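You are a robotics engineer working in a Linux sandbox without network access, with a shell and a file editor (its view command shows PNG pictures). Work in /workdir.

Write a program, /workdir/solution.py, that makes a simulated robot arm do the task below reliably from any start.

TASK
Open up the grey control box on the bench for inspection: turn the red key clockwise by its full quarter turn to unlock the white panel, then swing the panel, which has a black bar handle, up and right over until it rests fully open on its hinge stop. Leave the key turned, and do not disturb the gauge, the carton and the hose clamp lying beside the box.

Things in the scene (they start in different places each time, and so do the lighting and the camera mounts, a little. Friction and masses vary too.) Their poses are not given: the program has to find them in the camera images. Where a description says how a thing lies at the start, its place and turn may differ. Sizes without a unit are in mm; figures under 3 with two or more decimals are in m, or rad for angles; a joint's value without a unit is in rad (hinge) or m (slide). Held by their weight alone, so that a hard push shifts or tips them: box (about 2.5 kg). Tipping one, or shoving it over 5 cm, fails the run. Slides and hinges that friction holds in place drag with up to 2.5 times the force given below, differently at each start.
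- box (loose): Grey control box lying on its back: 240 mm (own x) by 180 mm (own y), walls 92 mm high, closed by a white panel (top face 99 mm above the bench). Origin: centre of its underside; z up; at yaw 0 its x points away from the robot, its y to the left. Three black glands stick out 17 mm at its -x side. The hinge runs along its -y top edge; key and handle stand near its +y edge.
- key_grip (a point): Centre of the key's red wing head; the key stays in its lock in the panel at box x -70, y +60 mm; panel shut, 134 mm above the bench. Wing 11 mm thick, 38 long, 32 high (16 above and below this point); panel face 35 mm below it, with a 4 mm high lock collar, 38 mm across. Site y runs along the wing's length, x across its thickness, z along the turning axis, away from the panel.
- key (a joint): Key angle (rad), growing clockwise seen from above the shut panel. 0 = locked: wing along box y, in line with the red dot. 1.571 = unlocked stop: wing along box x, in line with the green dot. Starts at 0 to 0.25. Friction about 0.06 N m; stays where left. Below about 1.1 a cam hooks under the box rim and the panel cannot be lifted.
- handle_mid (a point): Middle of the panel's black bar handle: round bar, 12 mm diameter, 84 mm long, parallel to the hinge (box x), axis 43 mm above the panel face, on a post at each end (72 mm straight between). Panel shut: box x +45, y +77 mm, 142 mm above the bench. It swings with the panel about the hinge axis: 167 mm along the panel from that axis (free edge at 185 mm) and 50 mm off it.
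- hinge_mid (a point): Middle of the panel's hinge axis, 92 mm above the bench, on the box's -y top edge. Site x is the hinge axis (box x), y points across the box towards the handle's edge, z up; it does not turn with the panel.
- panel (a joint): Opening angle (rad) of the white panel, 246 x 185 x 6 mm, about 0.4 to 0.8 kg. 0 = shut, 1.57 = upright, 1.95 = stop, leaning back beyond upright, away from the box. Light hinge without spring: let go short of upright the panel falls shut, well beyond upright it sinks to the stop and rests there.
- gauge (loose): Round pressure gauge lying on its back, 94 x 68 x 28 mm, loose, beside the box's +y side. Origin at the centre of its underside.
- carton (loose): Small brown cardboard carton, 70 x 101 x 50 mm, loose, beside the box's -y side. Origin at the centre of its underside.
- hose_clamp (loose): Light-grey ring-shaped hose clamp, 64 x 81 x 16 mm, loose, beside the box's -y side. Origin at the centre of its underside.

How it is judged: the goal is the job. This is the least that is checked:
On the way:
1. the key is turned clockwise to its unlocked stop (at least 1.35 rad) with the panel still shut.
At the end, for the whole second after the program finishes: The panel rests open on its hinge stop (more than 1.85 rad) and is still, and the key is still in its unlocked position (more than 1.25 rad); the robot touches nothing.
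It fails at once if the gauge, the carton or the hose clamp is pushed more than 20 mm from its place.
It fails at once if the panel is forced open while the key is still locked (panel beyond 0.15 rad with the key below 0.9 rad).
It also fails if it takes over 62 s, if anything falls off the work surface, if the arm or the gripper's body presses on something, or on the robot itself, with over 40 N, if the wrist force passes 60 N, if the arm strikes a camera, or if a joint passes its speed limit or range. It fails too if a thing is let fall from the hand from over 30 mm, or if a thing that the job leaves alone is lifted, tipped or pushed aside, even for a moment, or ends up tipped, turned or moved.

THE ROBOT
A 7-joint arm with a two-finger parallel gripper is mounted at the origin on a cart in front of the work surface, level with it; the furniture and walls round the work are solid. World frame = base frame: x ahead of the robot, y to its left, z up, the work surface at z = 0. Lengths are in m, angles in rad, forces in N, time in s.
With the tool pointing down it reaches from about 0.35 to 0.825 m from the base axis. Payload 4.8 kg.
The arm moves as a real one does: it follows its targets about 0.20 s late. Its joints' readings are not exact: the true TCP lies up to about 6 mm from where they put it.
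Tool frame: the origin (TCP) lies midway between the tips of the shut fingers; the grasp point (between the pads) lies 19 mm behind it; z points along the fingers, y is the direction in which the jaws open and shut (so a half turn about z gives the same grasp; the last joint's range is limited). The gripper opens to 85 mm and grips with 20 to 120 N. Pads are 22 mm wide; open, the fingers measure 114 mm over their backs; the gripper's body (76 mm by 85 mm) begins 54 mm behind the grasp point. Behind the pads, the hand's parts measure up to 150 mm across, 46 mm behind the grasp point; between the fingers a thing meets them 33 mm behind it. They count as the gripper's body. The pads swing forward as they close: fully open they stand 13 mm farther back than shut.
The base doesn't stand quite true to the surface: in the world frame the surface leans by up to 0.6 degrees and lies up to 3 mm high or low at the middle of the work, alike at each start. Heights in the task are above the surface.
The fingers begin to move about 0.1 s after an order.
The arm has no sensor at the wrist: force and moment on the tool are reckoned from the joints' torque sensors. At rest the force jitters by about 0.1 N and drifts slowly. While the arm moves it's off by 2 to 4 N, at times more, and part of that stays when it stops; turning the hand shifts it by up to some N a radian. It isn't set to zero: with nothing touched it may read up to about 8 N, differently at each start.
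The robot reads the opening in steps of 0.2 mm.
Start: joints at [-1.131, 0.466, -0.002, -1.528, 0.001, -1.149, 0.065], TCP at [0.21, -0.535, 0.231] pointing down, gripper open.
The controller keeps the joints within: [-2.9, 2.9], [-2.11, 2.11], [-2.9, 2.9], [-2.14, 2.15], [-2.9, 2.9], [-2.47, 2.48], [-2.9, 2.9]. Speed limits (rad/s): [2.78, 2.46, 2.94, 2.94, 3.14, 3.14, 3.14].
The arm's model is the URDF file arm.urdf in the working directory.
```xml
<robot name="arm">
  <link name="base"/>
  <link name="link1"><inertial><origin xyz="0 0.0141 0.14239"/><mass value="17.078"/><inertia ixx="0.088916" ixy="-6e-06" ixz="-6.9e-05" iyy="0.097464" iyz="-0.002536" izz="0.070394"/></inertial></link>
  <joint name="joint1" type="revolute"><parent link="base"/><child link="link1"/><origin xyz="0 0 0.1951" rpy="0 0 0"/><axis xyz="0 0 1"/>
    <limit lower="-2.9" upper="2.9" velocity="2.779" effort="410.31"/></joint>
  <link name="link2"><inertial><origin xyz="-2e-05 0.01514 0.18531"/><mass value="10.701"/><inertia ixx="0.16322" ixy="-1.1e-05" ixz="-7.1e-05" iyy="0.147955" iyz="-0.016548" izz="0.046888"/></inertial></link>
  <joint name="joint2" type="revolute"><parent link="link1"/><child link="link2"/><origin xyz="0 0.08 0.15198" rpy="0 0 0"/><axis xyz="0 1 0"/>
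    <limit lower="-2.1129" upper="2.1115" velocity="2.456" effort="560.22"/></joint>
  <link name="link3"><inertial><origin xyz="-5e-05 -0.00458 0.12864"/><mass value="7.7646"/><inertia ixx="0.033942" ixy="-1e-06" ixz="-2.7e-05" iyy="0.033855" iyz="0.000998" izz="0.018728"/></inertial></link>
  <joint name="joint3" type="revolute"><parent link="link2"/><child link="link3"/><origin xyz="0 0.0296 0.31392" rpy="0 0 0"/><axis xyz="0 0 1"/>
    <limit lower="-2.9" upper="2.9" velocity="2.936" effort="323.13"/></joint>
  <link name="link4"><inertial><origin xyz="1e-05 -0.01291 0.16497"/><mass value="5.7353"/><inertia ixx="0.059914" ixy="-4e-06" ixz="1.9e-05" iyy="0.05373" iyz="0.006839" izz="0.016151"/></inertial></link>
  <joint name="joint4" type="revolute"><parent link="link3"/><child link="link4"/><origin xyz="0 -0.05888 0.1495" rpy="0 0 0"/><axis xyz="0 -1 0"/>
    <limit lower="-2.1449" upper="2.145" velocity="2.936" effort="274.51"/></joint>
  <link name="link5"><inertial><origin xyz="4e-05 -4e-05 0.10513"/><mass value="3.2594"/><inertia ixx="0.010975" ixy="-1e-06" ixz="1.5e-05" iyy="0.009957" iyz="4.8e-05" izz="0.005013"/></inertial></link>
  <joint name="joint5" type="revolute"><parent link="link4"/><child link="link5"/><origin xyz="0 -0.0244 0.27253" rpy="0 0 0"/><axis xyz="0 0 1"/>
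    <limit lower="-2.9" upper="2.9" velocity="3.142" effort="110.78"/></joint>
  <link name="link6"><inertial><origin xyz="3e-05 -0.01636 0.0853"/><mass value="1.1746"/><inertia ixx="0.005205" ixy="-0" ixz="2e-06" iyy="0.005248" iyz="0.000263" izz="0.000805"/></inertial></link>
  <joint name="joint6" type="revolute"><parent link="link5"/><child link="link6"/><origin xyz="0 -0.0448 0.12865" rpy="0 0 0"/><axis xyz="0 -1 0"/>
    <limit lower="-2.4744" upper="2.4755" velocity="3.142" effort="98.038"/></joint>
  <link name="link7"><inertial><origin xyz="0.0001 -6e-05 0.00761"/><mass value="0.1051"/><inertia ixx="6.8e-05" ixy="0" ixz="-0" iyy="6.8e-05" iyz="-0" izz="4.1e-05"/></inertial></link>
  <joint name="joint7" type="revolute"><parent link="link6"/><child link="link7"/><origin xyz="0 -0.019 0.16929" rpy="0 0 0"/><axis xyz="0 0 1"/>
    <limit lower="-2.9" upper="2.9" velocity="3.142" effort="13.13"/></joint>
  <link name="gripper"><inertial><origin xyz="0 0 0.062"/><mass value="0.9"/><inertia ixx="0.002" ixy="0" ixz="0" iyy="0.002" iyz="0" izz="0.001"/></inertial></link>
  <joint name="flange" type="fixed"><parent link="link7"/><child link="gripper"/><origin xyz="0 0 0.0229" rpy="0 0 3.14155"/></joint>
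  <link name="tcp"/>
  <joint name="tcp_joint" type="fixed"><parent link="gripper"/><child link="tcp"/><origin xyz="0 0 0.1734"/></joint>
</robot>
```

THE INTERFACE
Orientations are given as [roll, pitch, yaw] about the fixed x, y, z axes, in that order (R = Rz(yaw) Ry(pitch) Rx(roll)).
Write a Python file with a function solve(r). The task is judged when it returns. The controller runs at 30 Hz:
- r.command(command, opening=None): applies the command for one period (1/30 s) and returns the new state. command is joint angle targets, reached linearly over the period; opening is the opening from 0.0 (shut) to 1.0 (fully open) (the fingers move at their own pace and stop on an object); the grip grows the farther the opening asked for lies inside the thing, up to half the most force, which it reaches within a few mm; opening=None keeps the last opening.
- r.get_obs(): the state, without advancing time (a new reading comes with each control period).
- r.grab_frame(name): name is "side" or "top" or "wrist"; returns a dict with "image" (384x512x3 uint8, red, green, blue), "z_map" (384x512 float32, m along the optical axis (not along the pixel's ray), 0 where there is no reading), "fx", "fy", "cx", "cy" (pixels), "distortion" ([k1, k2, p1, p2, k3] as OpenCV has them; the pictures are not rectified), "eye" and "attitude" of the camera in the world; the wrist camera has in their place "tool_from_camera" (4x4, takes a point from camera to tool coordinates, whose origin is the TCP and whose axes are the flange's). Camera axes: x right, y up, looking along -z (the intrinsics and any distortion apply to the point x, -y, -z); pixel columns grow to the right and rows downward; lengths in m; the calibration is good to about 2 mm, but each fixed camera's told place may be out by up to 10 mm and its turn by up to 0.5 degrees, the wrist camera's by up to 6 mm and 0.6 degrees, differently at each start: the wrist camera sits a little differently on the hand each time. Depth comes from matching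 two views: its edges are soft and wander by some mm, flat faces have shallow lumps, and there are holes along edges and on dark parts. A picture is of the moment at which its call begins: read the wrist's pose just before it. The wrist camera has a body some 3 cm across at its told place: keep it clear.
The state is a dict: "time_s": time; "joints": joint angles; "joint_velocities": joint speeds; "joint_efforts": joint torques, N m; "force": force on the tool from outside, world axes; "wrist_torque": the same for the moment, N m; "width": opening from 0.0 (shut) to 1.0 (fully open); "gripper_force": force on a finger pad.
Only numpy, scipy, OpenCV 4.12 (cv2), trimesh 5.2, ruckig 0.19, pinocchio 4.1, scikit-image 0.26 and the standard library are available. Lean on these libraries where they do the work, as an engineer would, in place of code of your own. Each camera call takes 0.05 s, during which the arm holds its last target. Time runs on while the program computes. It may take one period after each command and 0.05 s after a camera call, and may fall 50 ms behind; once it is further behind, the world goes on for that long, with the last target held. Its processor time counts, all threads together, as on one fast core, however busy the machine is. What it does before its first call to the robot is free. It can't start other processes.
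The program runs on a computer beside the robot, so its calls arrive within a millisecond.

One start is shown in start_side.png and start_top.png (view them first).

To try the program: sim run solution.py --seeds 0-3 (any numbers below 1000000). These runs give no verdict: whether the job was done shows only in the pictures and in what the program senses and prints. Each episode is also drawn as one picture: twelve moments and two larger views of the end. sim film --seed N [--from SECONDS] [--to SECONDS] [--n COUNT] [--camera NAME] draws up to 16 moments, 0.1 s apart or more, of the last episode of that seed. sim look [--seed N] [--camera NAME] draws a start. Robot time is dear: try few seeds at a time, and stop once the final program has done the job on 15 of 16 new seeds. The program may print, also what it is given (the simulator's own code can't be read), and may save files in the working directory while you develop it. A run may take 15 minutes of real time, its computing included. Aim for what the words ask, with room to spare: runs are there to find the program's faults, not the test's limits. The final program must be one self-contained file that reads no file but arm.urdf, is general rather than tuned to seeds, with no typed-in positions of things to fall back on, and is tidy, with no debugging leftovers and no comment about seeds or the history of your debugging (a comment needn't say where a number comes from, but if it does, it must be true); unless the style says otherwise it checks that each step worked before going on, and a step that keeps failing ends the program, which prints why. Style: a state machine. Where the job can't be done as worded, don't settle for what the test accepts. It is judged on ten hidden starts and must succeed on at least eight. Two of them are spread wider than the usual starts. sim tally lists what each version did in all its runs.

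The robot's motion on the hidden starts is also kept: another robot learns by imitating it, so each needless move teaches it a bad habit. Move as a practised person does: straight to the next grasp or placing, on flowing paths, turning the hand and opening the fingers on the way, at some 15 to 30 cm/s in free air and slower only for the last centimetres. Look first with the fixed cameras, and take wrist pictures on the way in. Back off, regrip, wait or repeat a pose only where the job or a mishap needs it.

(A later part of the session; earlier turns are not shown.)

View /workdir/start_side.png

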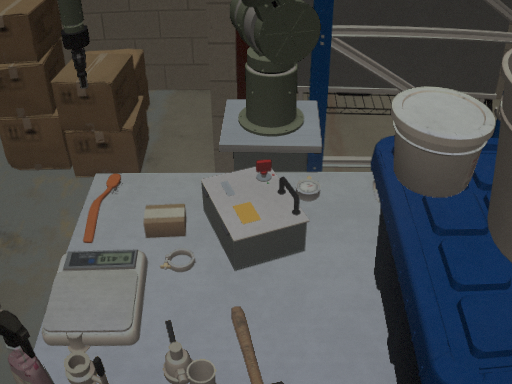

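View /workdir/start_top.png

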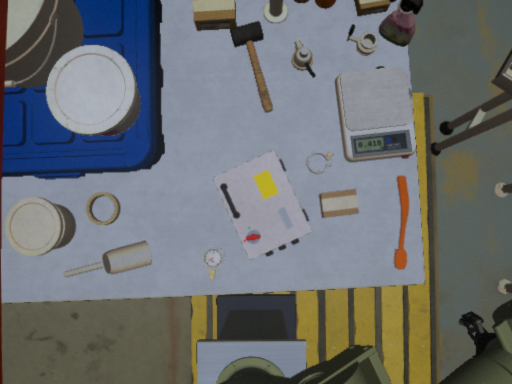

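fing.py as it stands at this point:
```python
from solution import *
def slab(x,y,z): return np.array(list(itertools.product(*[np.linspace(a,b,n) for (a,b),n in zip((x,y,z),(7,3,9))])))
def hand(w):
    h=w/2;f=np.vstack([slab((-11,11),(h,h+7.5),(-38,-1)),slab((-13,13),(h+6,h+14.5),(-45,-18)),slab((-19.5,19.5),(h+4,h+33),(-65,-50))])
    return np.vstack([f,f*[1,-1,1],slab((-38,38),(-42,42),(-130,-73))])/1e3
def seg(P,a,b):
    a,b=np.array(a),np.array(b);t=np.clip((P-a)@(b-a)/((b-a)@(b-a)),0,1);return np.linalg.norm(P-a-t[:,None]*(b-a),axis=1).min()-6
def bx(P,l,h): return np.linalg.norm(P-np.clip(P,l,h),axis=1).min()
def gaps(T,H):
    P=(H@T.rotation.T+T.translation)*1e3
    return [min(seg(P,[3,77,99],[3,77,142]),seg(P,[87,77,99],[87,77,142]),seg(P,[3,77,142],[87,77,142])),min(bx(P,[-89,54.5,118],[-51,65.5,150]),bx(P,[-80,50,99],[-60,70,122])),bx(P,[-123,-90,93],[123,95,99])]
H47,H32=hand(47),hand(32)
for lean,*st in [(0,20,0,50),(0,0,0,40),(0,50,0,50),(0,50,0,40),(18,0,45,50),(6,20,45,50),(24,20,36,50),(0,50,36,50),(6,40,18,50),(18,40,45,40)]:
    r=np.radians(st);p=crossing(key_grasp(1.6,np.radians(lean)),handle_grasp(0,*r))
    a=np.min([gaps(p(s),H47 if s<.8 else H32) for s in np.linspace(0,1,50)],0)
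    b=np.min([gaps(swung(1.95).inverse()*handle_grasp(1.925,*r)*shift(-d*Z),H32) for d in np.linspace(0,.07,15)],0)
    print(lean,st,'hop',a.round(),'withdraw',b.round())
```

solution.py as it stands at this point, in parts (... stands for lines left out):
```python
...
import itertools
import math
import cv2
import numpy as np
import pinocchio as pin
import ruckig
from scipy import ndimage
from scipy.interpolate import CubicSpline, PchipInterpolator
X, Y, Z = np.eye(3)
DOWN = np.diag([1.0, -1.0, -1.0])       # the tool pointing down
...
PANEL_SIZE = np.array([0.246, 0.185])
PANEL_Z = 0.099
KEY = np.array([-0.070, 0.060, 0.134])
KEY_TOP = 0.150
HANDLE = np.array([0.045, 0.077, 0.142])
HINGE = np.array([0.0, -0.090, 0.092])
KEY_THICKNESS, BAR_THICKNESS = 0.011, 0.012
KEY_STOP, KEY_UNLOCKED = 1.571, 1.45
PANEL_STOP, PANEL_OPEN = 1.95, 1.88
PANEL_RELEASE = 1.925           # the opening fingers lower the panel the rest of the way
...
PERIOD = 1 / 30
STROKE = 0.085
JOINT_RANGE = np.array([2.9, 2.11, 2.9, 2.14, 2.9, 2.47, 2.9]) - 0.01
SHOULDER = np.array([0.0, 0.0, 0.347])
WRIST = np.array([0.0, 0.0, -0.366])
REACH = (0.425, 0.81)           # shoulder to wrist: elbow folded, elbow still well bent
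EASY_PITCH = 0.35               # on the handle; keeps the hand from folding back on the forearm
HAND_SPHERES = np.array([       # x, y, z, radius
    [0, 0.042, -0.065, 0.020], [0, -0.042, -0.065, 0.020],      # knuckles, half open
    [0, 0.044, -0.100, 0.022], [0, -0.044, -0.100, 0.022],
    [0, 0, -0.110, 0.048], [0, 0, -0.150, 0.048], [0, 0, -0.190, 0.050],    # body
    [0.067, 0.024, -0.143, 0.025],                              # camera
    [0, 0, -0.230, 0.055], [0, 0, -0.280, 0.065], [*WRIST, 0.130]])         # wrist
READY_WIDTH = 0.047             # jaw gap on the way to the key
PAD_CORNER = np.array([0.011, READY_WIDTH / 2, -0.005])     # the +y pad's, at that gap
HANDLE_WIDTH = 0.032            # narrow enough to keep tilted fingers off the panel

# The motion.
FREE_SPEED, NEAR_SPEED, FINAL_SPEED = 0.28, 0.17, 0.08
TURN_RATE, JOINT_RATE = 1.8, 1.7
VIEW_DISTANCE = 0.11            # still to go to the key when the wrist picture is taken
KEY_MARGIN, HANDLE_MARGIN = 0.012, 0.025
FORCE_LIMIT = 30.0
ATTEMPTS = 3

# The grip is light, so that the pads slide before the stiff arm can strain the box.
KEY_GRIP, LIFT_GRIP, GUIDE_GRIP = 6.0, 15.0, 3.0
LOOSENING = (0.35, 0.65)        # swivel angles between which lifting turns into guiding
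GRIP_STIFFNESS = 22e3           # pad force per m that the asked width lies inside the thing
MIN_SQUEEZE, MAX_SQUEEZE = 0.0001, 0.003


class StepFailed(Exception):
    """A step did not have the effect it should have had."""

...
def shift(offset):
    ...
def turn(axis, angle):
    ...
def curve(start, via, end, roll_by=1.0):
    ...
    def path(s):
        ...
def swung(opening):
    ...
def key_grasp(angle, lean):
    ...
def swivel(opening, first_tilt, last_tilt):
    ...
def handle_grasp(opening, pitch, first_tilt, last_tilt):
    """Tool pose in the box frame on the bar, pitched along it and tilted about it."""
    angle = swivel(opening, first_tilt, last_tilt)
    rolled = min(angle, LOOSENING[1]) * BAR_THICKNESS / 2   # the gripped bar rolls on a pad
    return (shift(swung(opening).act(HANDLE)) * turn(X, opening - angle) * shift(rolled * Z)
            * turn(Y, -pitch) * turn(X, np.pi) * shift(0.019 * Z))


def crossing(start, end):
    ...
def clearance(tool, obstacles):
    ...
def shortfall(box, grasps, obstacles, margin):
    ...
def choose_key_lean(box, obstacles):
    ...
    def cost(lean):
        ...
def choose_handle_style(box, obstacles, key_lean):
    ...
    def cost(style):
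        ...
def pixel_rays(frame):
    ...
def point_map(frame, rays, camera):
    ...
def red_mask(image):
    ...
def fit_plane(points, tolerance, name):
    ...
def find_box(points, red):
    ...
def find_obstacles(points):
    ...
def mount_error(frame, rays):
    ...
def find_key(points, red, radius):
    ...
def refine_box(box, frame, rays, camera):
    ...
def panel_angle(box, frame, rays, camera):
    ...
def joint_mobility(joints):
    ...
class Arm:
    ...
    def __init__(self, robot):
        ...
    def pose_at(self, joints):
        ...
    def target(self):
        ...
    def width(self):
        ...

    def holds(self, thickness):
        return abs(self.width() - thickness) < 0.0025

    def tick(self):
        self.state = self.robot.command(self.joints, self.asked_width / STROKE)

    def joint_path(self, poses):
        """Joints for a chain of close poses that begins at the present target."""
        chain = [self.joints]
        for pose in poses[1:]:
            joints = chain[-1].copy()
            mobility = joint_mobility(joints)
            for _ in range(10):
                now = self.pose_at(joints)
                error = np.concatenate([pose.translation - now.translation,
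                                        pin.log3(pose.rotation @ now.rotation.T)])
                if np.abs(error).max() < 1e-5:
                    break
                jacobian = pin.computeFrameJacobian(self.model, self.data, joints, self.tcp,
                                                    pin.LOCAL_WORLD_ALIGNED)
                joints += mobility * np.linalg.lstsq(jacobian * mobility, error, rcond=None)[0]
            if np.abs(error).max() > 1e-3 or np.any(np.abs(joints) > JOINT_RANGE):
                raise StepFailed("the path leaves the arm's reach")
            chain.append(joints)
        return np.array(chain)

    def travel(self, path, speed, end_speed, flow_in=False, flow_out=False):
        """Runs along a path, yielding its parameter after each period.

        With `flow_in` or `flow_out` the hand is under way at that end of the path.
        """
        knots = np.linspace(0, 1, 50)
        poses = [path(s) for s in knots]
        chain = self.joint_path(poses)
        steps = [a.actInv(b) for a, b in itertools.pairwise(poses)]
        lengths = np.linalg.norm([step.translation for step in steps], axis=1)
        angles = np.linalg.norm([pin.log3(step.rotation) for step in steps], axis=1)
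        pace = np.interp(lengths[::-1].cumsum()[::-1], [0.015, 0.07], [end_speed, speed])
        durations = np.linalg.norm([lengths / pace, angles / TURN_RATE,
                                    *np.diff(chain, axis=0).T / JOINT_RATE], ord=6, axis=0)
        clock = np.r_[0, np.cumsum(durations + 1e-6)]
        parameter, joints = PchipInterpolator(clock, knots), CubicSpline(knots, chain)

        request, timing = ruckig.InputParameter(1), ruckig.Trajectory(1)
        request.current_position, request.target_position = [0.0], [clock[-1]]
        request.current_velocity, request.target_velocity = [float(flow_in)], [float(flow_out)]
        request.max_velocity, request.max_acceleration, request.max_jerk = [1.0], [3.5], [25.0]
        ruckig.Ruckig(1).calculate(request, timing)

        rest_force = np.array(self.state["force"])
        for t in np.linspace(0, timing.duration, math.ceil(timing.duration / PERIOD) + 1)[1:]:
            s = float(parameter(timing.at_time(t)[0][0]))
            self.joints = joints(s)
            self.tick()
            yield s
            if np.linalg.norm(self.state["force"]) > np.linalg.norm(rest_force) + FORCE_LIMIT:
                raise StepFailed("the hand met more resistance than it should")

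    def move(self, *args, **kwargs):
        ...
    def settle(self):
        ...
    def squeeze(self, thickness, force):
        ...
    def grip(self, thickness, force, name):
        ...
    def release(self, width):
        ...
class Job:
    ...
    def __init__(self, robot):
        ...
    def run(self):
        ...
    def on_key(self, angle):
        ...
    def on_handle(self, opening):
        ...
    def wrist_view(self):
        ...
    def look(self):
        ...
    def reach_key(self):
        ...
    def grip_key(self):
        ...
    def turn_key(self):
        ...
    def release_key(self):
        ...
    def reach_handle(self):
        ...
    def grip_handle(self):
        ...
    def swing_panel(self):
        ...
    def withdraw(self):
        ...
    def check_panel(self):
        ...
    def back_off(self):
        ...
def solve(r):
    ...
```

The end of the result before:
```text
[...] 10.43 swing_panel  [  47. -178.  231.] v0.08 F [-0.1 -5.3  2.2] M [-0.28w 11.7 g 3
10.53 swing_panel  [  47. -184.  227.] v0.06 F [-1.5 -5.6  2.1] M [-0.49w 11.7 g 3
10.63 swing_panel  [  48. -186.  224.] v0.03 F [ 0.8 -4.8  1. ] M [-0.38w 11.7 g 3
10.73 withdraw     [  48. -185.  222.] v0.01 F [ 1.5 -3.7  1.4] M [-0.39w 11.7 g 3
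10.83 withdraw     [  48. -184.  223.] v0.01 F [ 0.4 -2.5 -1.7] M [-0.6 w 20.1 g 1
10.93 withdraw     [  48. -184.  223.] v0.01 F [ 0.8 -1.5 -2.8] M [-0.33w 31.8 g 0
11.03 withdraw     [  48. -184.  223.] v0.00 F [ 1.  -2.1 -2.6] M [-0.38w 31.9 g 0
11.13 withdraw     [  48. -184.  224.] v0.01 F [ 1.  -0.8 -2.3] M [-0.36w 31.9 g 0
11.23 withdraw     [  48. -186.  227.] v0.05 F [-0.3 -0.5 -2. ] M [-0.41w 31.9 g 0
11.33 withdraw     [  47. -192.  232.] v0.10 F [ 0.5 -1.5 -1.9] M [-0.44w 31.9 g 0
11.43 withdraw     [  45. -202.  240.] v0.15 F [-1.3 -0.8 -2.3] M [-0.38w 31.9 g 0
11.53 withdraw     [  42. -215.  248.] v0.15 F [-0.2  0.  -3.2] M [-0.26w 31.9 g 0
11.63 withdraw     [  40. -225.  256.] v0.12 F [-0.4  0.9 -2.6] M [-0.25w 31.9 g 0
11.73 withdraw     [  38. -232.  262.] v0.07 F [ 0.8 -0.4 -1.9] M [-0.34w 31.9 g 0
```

```bash
cd /workdir; python - <<'E'
s=open('solution.py').read()
def rep(a,b):
    global s
    assert s.count(a)==1,a
    s=s.replace(a,b)
rep('''    rolled = min(angle, LOOSENING[1]) * BAR_THICKNESS / 2   # the gripped bar rolls on a pad
''','''    # While gripped, the bar rolls towards the fingertips.  The hand gives way, and takes that
    # back once the bar slides freely.
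    give = min(angle, LOOSENING[1]) * BAR_THICKNESS / 2 * np.interp(angle, RESEATING, [1, 0])
''')
rep("shift(rolled * Z)","shift(give * Z)")
rep("GRIP_STIFFNESS = 22e3","RESEATING = (0.85, 1.05)        # and between which the bar slides back to mid-pad\nGRIP_STIFFNESS = 22e3")
rep("-0.005])     # the +y pad's, at that gap","-0.0065])    # the +y pad's, as seen at that gap")
rep('''    def joint_path(self, poses):''','''    def joint_path(self, poses):''')
rep("        rest_force = np.array(self.state[\"force\"])\n","        force_limit = np.linalg.norm(self.state[\"force\"]) + FORCE_LIMIT\n")
rep("> np.linalg.norm(rest_force) + FORCE_LIMIT:","> force_limit:")
open('solution.py','w').write(s)
E
python fing.py; python off.py | tail -n +10 | grep -v '^ok' | cut -c1-120; awk 'length>100' solution.py; sed -n '1,/^class Arm/p' solution.py
```

```text
0 [20, 0, 50] hop [ 8. 13. 22.] withdraw [ 6. 63.  9.]
0 [0, 0, 40] hop [ 9. 13. 25.] withdraw [ 6. 84.  9.]
0 [50, 0, 50] hop [ 8. 13. 23.] withdraw [ 6. 32.  7.]
0 [50, 0, 40] hop [ 8. 13. 23.] withdraw [ 6. 33.  1.]
18 [0, 45, 50] hop [10. 14. 10.] withdraw [ 6. 83. 10.]
6 [20, 45, 50] hop [10. 11.  8.] withdraw [ 6. 63.  9.]
24 [20, 36, 50] hop [10. 13.  9.] withdraw [ 6. 63.  9.]
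0 [50, 36, 50] hop [10.  9. 10.] withdraw [ 6. 32.  7.]
6 [40, 18, 50] hop [ 9. 12. 14.] withdraw [ 6. 43.  7.]
18 [40, 45, 40] hop [10. 11.  8.] withdraw [ 6. 43.  7.]
wide
back_off eg 0.41 ez 0.47 [ 0.49 -0.12] 10 key [ 0.411 -0.073] 0.0 [10.  0. 50.] gap 0.187 v 0.49 j7 [1.131 1.163 0.013 2
"""Unlock the control box with its key and swing its panel open onto the hinge stop.

The top camera finds the box and whatever stands tall near it; a wrist picture on
the way in refines the box's pose.  The hand turns the key, moves across to the
handle and carries it round the hinge.  It tilts less than the panel does, so the
round bar swivels between the pads.  The steps are the states of `Job`.
"""
import itertools
import math

import cv2
import numpy as np
import pinocchio as pin
import ruckig
from scipy import ndimage
from scipy.interpolate import CubicSpline, PchipInterpolator

X, Y, Z = np.eye(3)
DOWN = np.diag([1.0, -1.0, -1.0])       # the tool pointing down

# The box, in its own frame with the panel shut.
PANEL_SIZE = np.array([0.246, 0.185])
PANEL_Z = 0.099
KEY = np.array([-0.070, 0.060, 0.134])
KEY_TOP = 0.150
HANDLE = np.array([0.045, 0.077, 0.142])
HINGE = np.array([0.0, -0.090, 0.092])
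KEY_THICKNESS, BAR_THICKNESS = 0.011, 0.012
KEY_STOP, KEY_UNLOCKED = 1.571, 1.45
PANEL_STOP, PANEL_OPEN = 1.95, 1.88
PANEL_RELEASE = 1.925           # the opening fingers lower the panel the rest of the way

# The robot; places on the hand are in the tool frame.
PERIOD = 1 / 30
STROKE = 0.085
JOINT_RANGE = np.array([2.9, 2.11, 2.9, 2.14, 2.9, 2.47, 2.9]) - 0.01
SHOULDER = np.array([0.0, 0.0, 0.347])
WRIST = np.array([0.0, 0.0, -0.366])
REACH = (0.425, 0.81)           # shoulder to wrist: elbow folded, elbow still well bent
EASY_PITCH = 0.35               # on the handle; keeps the hand from folding back on the forearm
HAND_SPHERES = np.array([       # x, y, z, radius
    [0, 0.042, -0.065, 0.020], [0, -0.042, -0.065, 0.020],      # knuckles, half open
    [0, 0.044, -0.100, 0.022], [0, -0.044, -0.100, 0.022],
    [0, 0, -0.110, 0.048], [0, 0, -0.150, 0.048], [0, 0, -0.190, 0.050],    # body
    [0.067, 0.024, -0.143, 0.025],                              # camera
    [0, 0, -0.230, 0.055], [0, 0, -0.280, 0.065], [*WRIST, 0.130]])         # wrist
READY_WIDTH = 0.047             # jaw gap on the way to the key
PAD_CORNER = np.array([0.011, READY_WIDTH / 2, -0.0065])    # the +y pad's, as seen at that gap
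HANDLE_WIDTH = 0.032            # narrow enough to keep tilted fingers off the panel

# The motion.
FREE_SPEED, NEAR_SPEED, FINAL_SPEED = 0.28, 0.17, 0.08
TURN_RATE, JOINT_RATE = 1.8, 1.7
VIEW_DISTANCE = 0.11            # still to go to the key when the wrist picture is taken
KEY_MARGIN, HANDLE_MARGIN = 0.012, 0.025
FORCE_LIMIT = 30.0
ATTEMPTS = 3

# The grip is light, so that the pads slide before the stiff arm can strain the box.
KEY_GRIP, LIFT_GRIP, GUIDE_GRIP = 6.0, 15.0, 3.0
LOOSENING = (0.35, 0.65)        # swivel angles between which lifting turns into guiding
RESEATING = (0.85, 1.05)        # and between which the bar slides back to mid-pad
GRIP_STIFFNESS = 22e3           # pad force per m that the asked width lies inside the thing
MIN_SQUEEZE, MAX_SQUEEZE = 0.0001, 0.003


class StepFailed(Exception):
    """A step did not have the effect it should have had."""


# ---------------------------------------------------------------- geometry

def shift(offset):
    return pin.SE3(np.eye(3), np.asarray(offset, float))


def turn(axis, angle):
    return pin.SE3(pin.exp3(axis * angle), np.zeros(3))


def curve(start, via, end, roll_by=1.0):
    """Path (0..1 -> pose) between two poses: a Bezier curve with the control points `via`.

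    The hand turns on the way; its roll is complete at the parameter `roll_by`.
    """
    points = np.array([start.translation, *via, end.translation])
    first, last = (pin.rpy.matrixToRpy(pose.rotation @ DOWN) for pose in (start, end))
    n = len(points) - 1

    def path(s):
        weights = np.array([math.comb(n, i) * s ** i * (1 - s) ** (n - i) for i in range(n + 1)])
        done = np.array([min(s / roll_by, 1), s, s])
        attitude = pin.rpy.rpyToMatrix(first + (last - first) * done ** 2 * (3 - 2 * done))
        return pin.SE3(attitude @ DOWN, weights @ points)
    return path


def swung(opening):
    """Takes points of the shut panel to where they are at the given opening angle."""
    return shift(HINGE) * turn(X, opening) * shift(-HINGE)


def key_grasp(angle, lean):
    """Tool pose in the box frame on the key, leaning in the plane of the wing.

    The fingertips stay well above the round hub at the foot of the wing.
    """
    return (shift(KEY + 0.006 * Z) * turn(Z, KEY_STOP - angle) * turn(Y, -lean)
            * turn(X, np.pi) * shift(0.010 * Z))


def swivel(opening, first_tilt, last_tilt):
    """The angle by which the hand trails the panel's normal, about the bar.

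    Most of it comes early, so that the fingers point at the hinge by the time the panel
    is upright: the bar can then slide along the pads rather than wedge the panel.
    """
    to_come = (1 - opening / PANEL_STOP) ** 2
    return (1 - to_come) * (PANEL_STOP - last_tilt) - to_come * first_tilt


def handle_grasp(opening, pitch, first_tilt, last_tilt):
    """Tool pose in the box frame on the bar, pitched along it and tilted about it."""
    angle = swivel(opening, first_tilt, last_tilt)
    # While gripped, the bar rolls towards the fingertips.  The hand gives way, and takes that
    # back once the bar slides freely.
    give = min(angle, LOOSENING[1]) * BAR_THICKNESS / 2 * np.interp(angle, RESEATING, [1, 0])
    return (shift(swung(opening).act(HANDLE)) * turn(X, opening - angle) * shift(give * Z)
            * turn(Y, -pitch) * turn(X, np.pi) * shift(0.019 * Z))


def crossing(start, end):
    """Low arch from key to handle: wing and bar, nearly in line, pass between the open jaws."""
    return curve(start, [start.translation + 0.035 * Z, end.act(-0.035 * Z)], end, 0.65)


def clearance(tool, obstacles):
    """The least gap between the hand and the obstacle blocks."""
    centres = HAND_SPHERES[:, :3] @ tool.rotation.T + tool.translation
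    nearest = np.clip(centres, obstacles[:, :1], obstacles[:, 1:])
    return np.min(np.linalg.norm(centres - nearest, axis=-1) - HAND_SPHERES[:, 3], initial=np.inf)


def shortfall(box, grasps, obstacles, margin):
    """By how much the worst of the grasps lacks clearance or reach; zero if none does."""
    worst = 0.0
    for grasp in grasps:
        tool = box * grasp
        reach = np.linalg.norm(tool.act(WRIST) - SHOULDER)
        worst = max(worst, margin - clearance(tool, obstacles),
                    2 * (REACH[0] + margin - reach), reach - REACH[1])
    return worst


def choose_key_lean(box, obstacles):
    """The least lean with which the hand has room to turn the key."""
    def cost(lean):
        grasps = [key_grasp(angle, lean) for angle in np.linspace(0, KEY_STOP, 6)]
        return shortfall(box, grasps, obstacles, KEY_MARGIN), abs(lean)
    return min(np.radians(range(0, 25, 6)), key=cost)


def choose_handle_style(box, obstacles, key_lean):
    """The easiest (pitch, first tilt, last tilt) with room to take the handle and swing it."""
    def cost(style):
        pitch, first_tilt, last_tilt = style
        grasps = [handle_grasp(opening, *style) for opening in (0, 0.3, 0.7, PANEL_STOP)]
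        grasps += map(crossing(key_grasp(KEY_STOP, key_lean), grasps[0]), (0.5, 0.8))
        return (shortfall(box, grasps, obstacles, HANDLE_MARGIN),
                abs(pitch - EASY_PITCH) + 1.5 * (first_tilt - last_tilt))
    styles = itertools.product(range(0, 51, 10), range(0, 46, 9), (50, 40))
    return min(np.radians(list(styles)), key=cost)


# -------------------------------------------------------------- perception

def pixel_rays(frame):
    """Each pixel's ray in camera axes, scaled to unit depth."""
    rows, columns = frame["z_map"].shape
    lens = np.array([[frame["fx"], 0, frame["cx"]], [0, frame["fy"], frame["cy"]], [0, 0, 1]])
    pixels = np.dstack(np.meshgrid(np.arange(columns), np.arange(rows))).astype(np.float32)
    flat = cv2.undistortPoints(pixels.reshape(-1, 1, 2), lens, np.asarray(frame["distortion"]))
    right, down = flat.reshape(rows, columns, 2).transpose(2, 0, 1)
    return np.dstack([right, -down, -np.ones_like(right)])


def point_map(frame, rays, camera):
    """Each pixel's point, in the frame that the camera's pose is given in; NaN in holes."""
    depth = np.where(frame["z_map"] > 0, frame["z_map"], np.float32("nan"))
    return cv2.transform(rays * depth[..., None], camera.homogeneous[:3])


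def red_mask(image):
    red, green, blue = cv2.split(image)
    return (red > 40) & (red // 2 > np.maximum(green, blue))


def fit_plane(points, tolerance, name):
    """Centre and upward normal of the plane that most of the points lie on."""
    inliers = points
    for band in (4 * tolerance, 2 * tolerance, tolerance, tolerance):
        if len(inliers) < 100:
            raise StepFailed(f"the {name} is not where it was expected")
        centre = inliers.mean(axis=0)
        normal = np.linalg.eigh(np.cov(inliers.T))[1][:, 0]
        inliers = points[np.abs((points - centre) @ normal) < band]
    return centre, normal * np.sign(normal[2])


def find_box(points, red):
    """The shut box's pose from the top view: a panel-sized plateau with a red key on it."""
    in_front = (points[..., 0] > 0.28) & (np.hypot(points[..., 0], points[..., 1]) < 1.0)
    bench, up = fit_plane(points[in_front & (np.abs(points[..., 2]) < 0.03)][::10], 0.004, "bench")
    height = (points - bench) @ up
    labels, _ = ndimage.label(ndimage.binary_opening(in_front & (height > 0.075) & (height < 0.17)))
    for label in np.unique(labels[red & (labels > 0)]):
        plateau = labels == label
        centre, size, degrees = cv2.minAreaRect(points[plateau][:, :2].copy())
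        if np.abs(sorted(size, reverse=True) - PANEL_SIZE).max() > 0.03:
            continue
        yaw = np.radians(degrees if size[0] > size[1] else degrees + 90)
        origin = [*centre, np.median(points[plateau][:, 2]) - PANEL_Z]
        key = np.median(points[plateau & red], axis=0)
        for half_turn in (0, np.pi):
            box = shift(origin) * turn(Z, yaw + half_turn)
            if np.linalg.norm((box.act(KEY) - key)[:2]) < 0.025:
                return box
    raise StepFailed("the top camera shows no shut box with a red key")


def find_obstacles(points):
    """Blocks (low corner, high corner) that enclose, layer by layer, what tops the box."""
    x, z = points[..., 0], np.nan_to_num(points[..., 2])
    smooth = cv2.morphologyEx(z, cv2.MORPH_GRADIENT, np.ones((3, 3))) < 0.04
    solid = smooth & (x > 0.4) & (z < 0.7)
    layer, lost_rim = 0.04, 0.005       # the rim is dropped with the depth edges
    blocks = []
    for level in np.arange(0.18, 0.7, layer):
        labels, _ = ndimage.label(solid & (z > level))
        for label, window in enumerate(ndimage.find_objects(labels), start=1):
            outline = points[window][labels[window] == label][:, :2]
            if len(outline) > 100:
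                blocks.append([[*outline.min(axis=0) - lost_rim, 0],
                               [*outline.max(axis=0) + lost_rim, level + layer]])
    return np.reshape(blocks, (-1, 2, 3))


def mount_error(frame, rays):
    """Shift that corrects the wrist camera's told place, from where it sees a pad's corner."""
    camera = pin.SE3(np.asarray(frame["tool_from_camera"]))
    points = point_map(frame, rays, camera)
    pad = cv2.inRange(np.nan_to_num(points, nan=1.0), PAD_CORNER - [0.012, 0.012, 0.035],
                      PAD_CORNER + [0.012, 0.020, 0.017])
    for operation in (cv2.MORPH_CLOSE, cv2.MORPH_OPEN):
        pad = cv2.morphologyEx(pad, operation, np.ones((5, 5)))
    top = int(pad.any(axis=1).argmax())
    left = int(np.median(pad[top + 5:top + 25].argmax(axis=1)))
    if min(top, left) < 5:
        raise StepFailed("the wrist camera does not see the fingertip")

    # Depth places the pad's side face; its outline is sharper in the colour picture.
    face = np.s_[top + 5:top + 28, left + 5:left + 14]
    face_x = np.nanmedian(points[face][..., 0])
    grey = cv2.cvtColor(frame["image"], cv2.COLOR_RGB2GRAY)
    backdrop = grey > 1.4 * np.median(grey[face])
    rows_above = np.median(backdrop[top - 5:top + 5, left + 5:left + 14].sum(axis=0))
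    columns_beside = np.median(backdrop[top + 3:top + 10, left - 5:left + 5].sum(axis=1))
    row = top - 5 + int(rows_above) if rows_above else top
    column = left - 5 + int(columns_beside) if columns_beside else left
    ray = camera.rotation @ rays[row, column]
    error = PAD_CORNER - (camera.translation + ray * (face_x - camera.translation[0]) / ray[0])
    if not np.linalg.norm(error) < 0.016:
        raise StepFailed("the wrist camera sees the fingertip in an implausible place")
    return error


def find_key(points, red, radius):
    """Centre and angle of the key's wing, from its top edge; points are in the box frame."""
    wing = points[red]
    wing = wing[(np.linalg.norm(wing[:, :2] - KEY[:2], axis=1) < radius)
                & (np.abs(wing[:, 2] - KEY_TOP) < 0.007), :2]
    if len(wing) < 100:
        raise StepFailed("the wrist camera does not see the key")
    axes = np.linalg.eigh(np.cov(wing.T))[1]
    centre = axes @ np.percentile(wing @ axes, [3, 97], axis=0).mean(axis=0)
    return centre, (np.arctan2(*axes[:, 1]) + np.pi / 4) % np.pi - np.pi / 4


def refine_box(box, frame, rays, camera):
    """The box's pose and the key's angle from a wrist picture of panel, key and handle."""
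    points = point_map(frame, rays, box.inverse() * camera)[::4, ::4]
    on_panel = np.all(np.abs(points - PANEL_Z * Z) < [*PANEL_SIZE / 2 - 0.01, 0.035], axis=-1)
    centre, normal = fit_plane(points[on_panel], 0.002, "panel")
    box = box * pin.SE3(pin.exp3(np.cross(Z, normal)), (centre @ normal - PANEL_Z) * normal)

    points = point_map(frame, rays, box.inverse() * camera)
    key, key_angle = find_key(points, red_mask(frame["image"]), 0.06)
    span = (HANDLE - KEY)[:2]
    bar = points[np.abs(points[..., 2] - HANDLE[2] - 0.005) < 0.007][:, :2] - key
    bar = bar[np.all(np.abs(bar - span) < 0.025, axis=1)]
    if len(bar) < 100:
        raise StepFailed("the wrist camera does not see the handle")
    yaw = np.arctan((np.percentile(bar[:, 1], [5, 95]).mean() - span[1]) / span[0])
    return box * shift([*key, KEY[2]]) * turn(Z, yaw) * shift(-KEY), key_angle + yaw


def panel_angle(box, frame, rays, camera):
    """The opening angle of a panel that stands near its stop."""
    points = point_map(frame, rays, (box * swung(PANEL_STOP)).inverse() * camera)[::2, ::2]
    on_panel = np.all(np.abs(points - PANEL_Z * Z) < [*PANEL_SIZE / 2 - 0.01, 0.025], axis=-1)
    _, normal = fit_plane(points[on_panel], 0.002, "open panel")
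    return PANEL_STOP + np.arctan2(-normal[1], normal[2])


# ------------------------------------------------------------------ motion

def joint_mobility(joints):
    """How freely each joint is used.

    Joint 7 does the twisting.  Joint 3 swings the elbow out only to relieve a nearly
    straight wrist or a nearly folded elbow.
    """
    straight = np.interp(abs(joints[5]), [0.4, 1.0], [1, 0])
    folded = np.interp(abs(joints[3]), [1.95, 2.125], [0, 1])
    return np.array([1, 1, max(0.4 * straight, 0.7 * folded), 1 - folded, 0.7, 1, 20])


class Arm:
```

```bash
cd /workdir; sed -i 's/range(0, 46, 9), (50, 40))/range(0, 46, 9), (50, 44))/' solution.py; sim run solution.py --seeds 1000-1003
```

```text
seed 1000: stopped at 11.57 s: the force at the wrist passed 60 N (11.57 s)
  peaks (forces smoothed over 0.04 s; joint_speed as a share of its limit): {'wrist_N': 79.77, 'joint_speed': 0.48}
  printed:
    swing_panel failed: the hand met more resistance than it should
seed 1001: ran (13.35 s)
  peaks (forces smoothed over 0.04 s; joint_speed as a share of its limit): {'wrist_N': 7.75, 'joint_speed': 0.49}
  printed:
    Done: key turned to 1.58 rad, panel open at 1.94 rad.
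seed 1002: ran (13.05 s)
  peaks (forces smoothed over 0.04 s; joint_speed as a share of its limit): {'wrist_N': 7.89, 'joint_speed': 0.48}
  printed:
    Done: key turned to 1.56 rad, panel open at 1.95 rad.
seed 1003: ran (13.32 s)
  peaks (forces smoothed over 0.04 s; joint_speed as a share of its limit): {'wrist_N': 7.56, 'joint_speed': 0.48}
  printed:
    Done: key turned to 1.56 rad, panel open at 1.94 rad.
seed 1000 drawn, picture: /workdir/pics/film_20_1000.png
seed 1001 drawn, picture: /workdir/pics/film_20_1001.png
seed 1002 drawn, picture: /workdir/pics/film_20_1002.png
seed 1003 drawn, picture: /workdir/pics/film_20_1003.png
4 run
```

```bash
cd /workdir; cp $(sim film --seed 1000 --from 8 --to 11.55 --n 16 --camera wrist | awk '{print $2}') m.png
```

View /workdir/pics/film_20_1000.png

View /workdir/m.png

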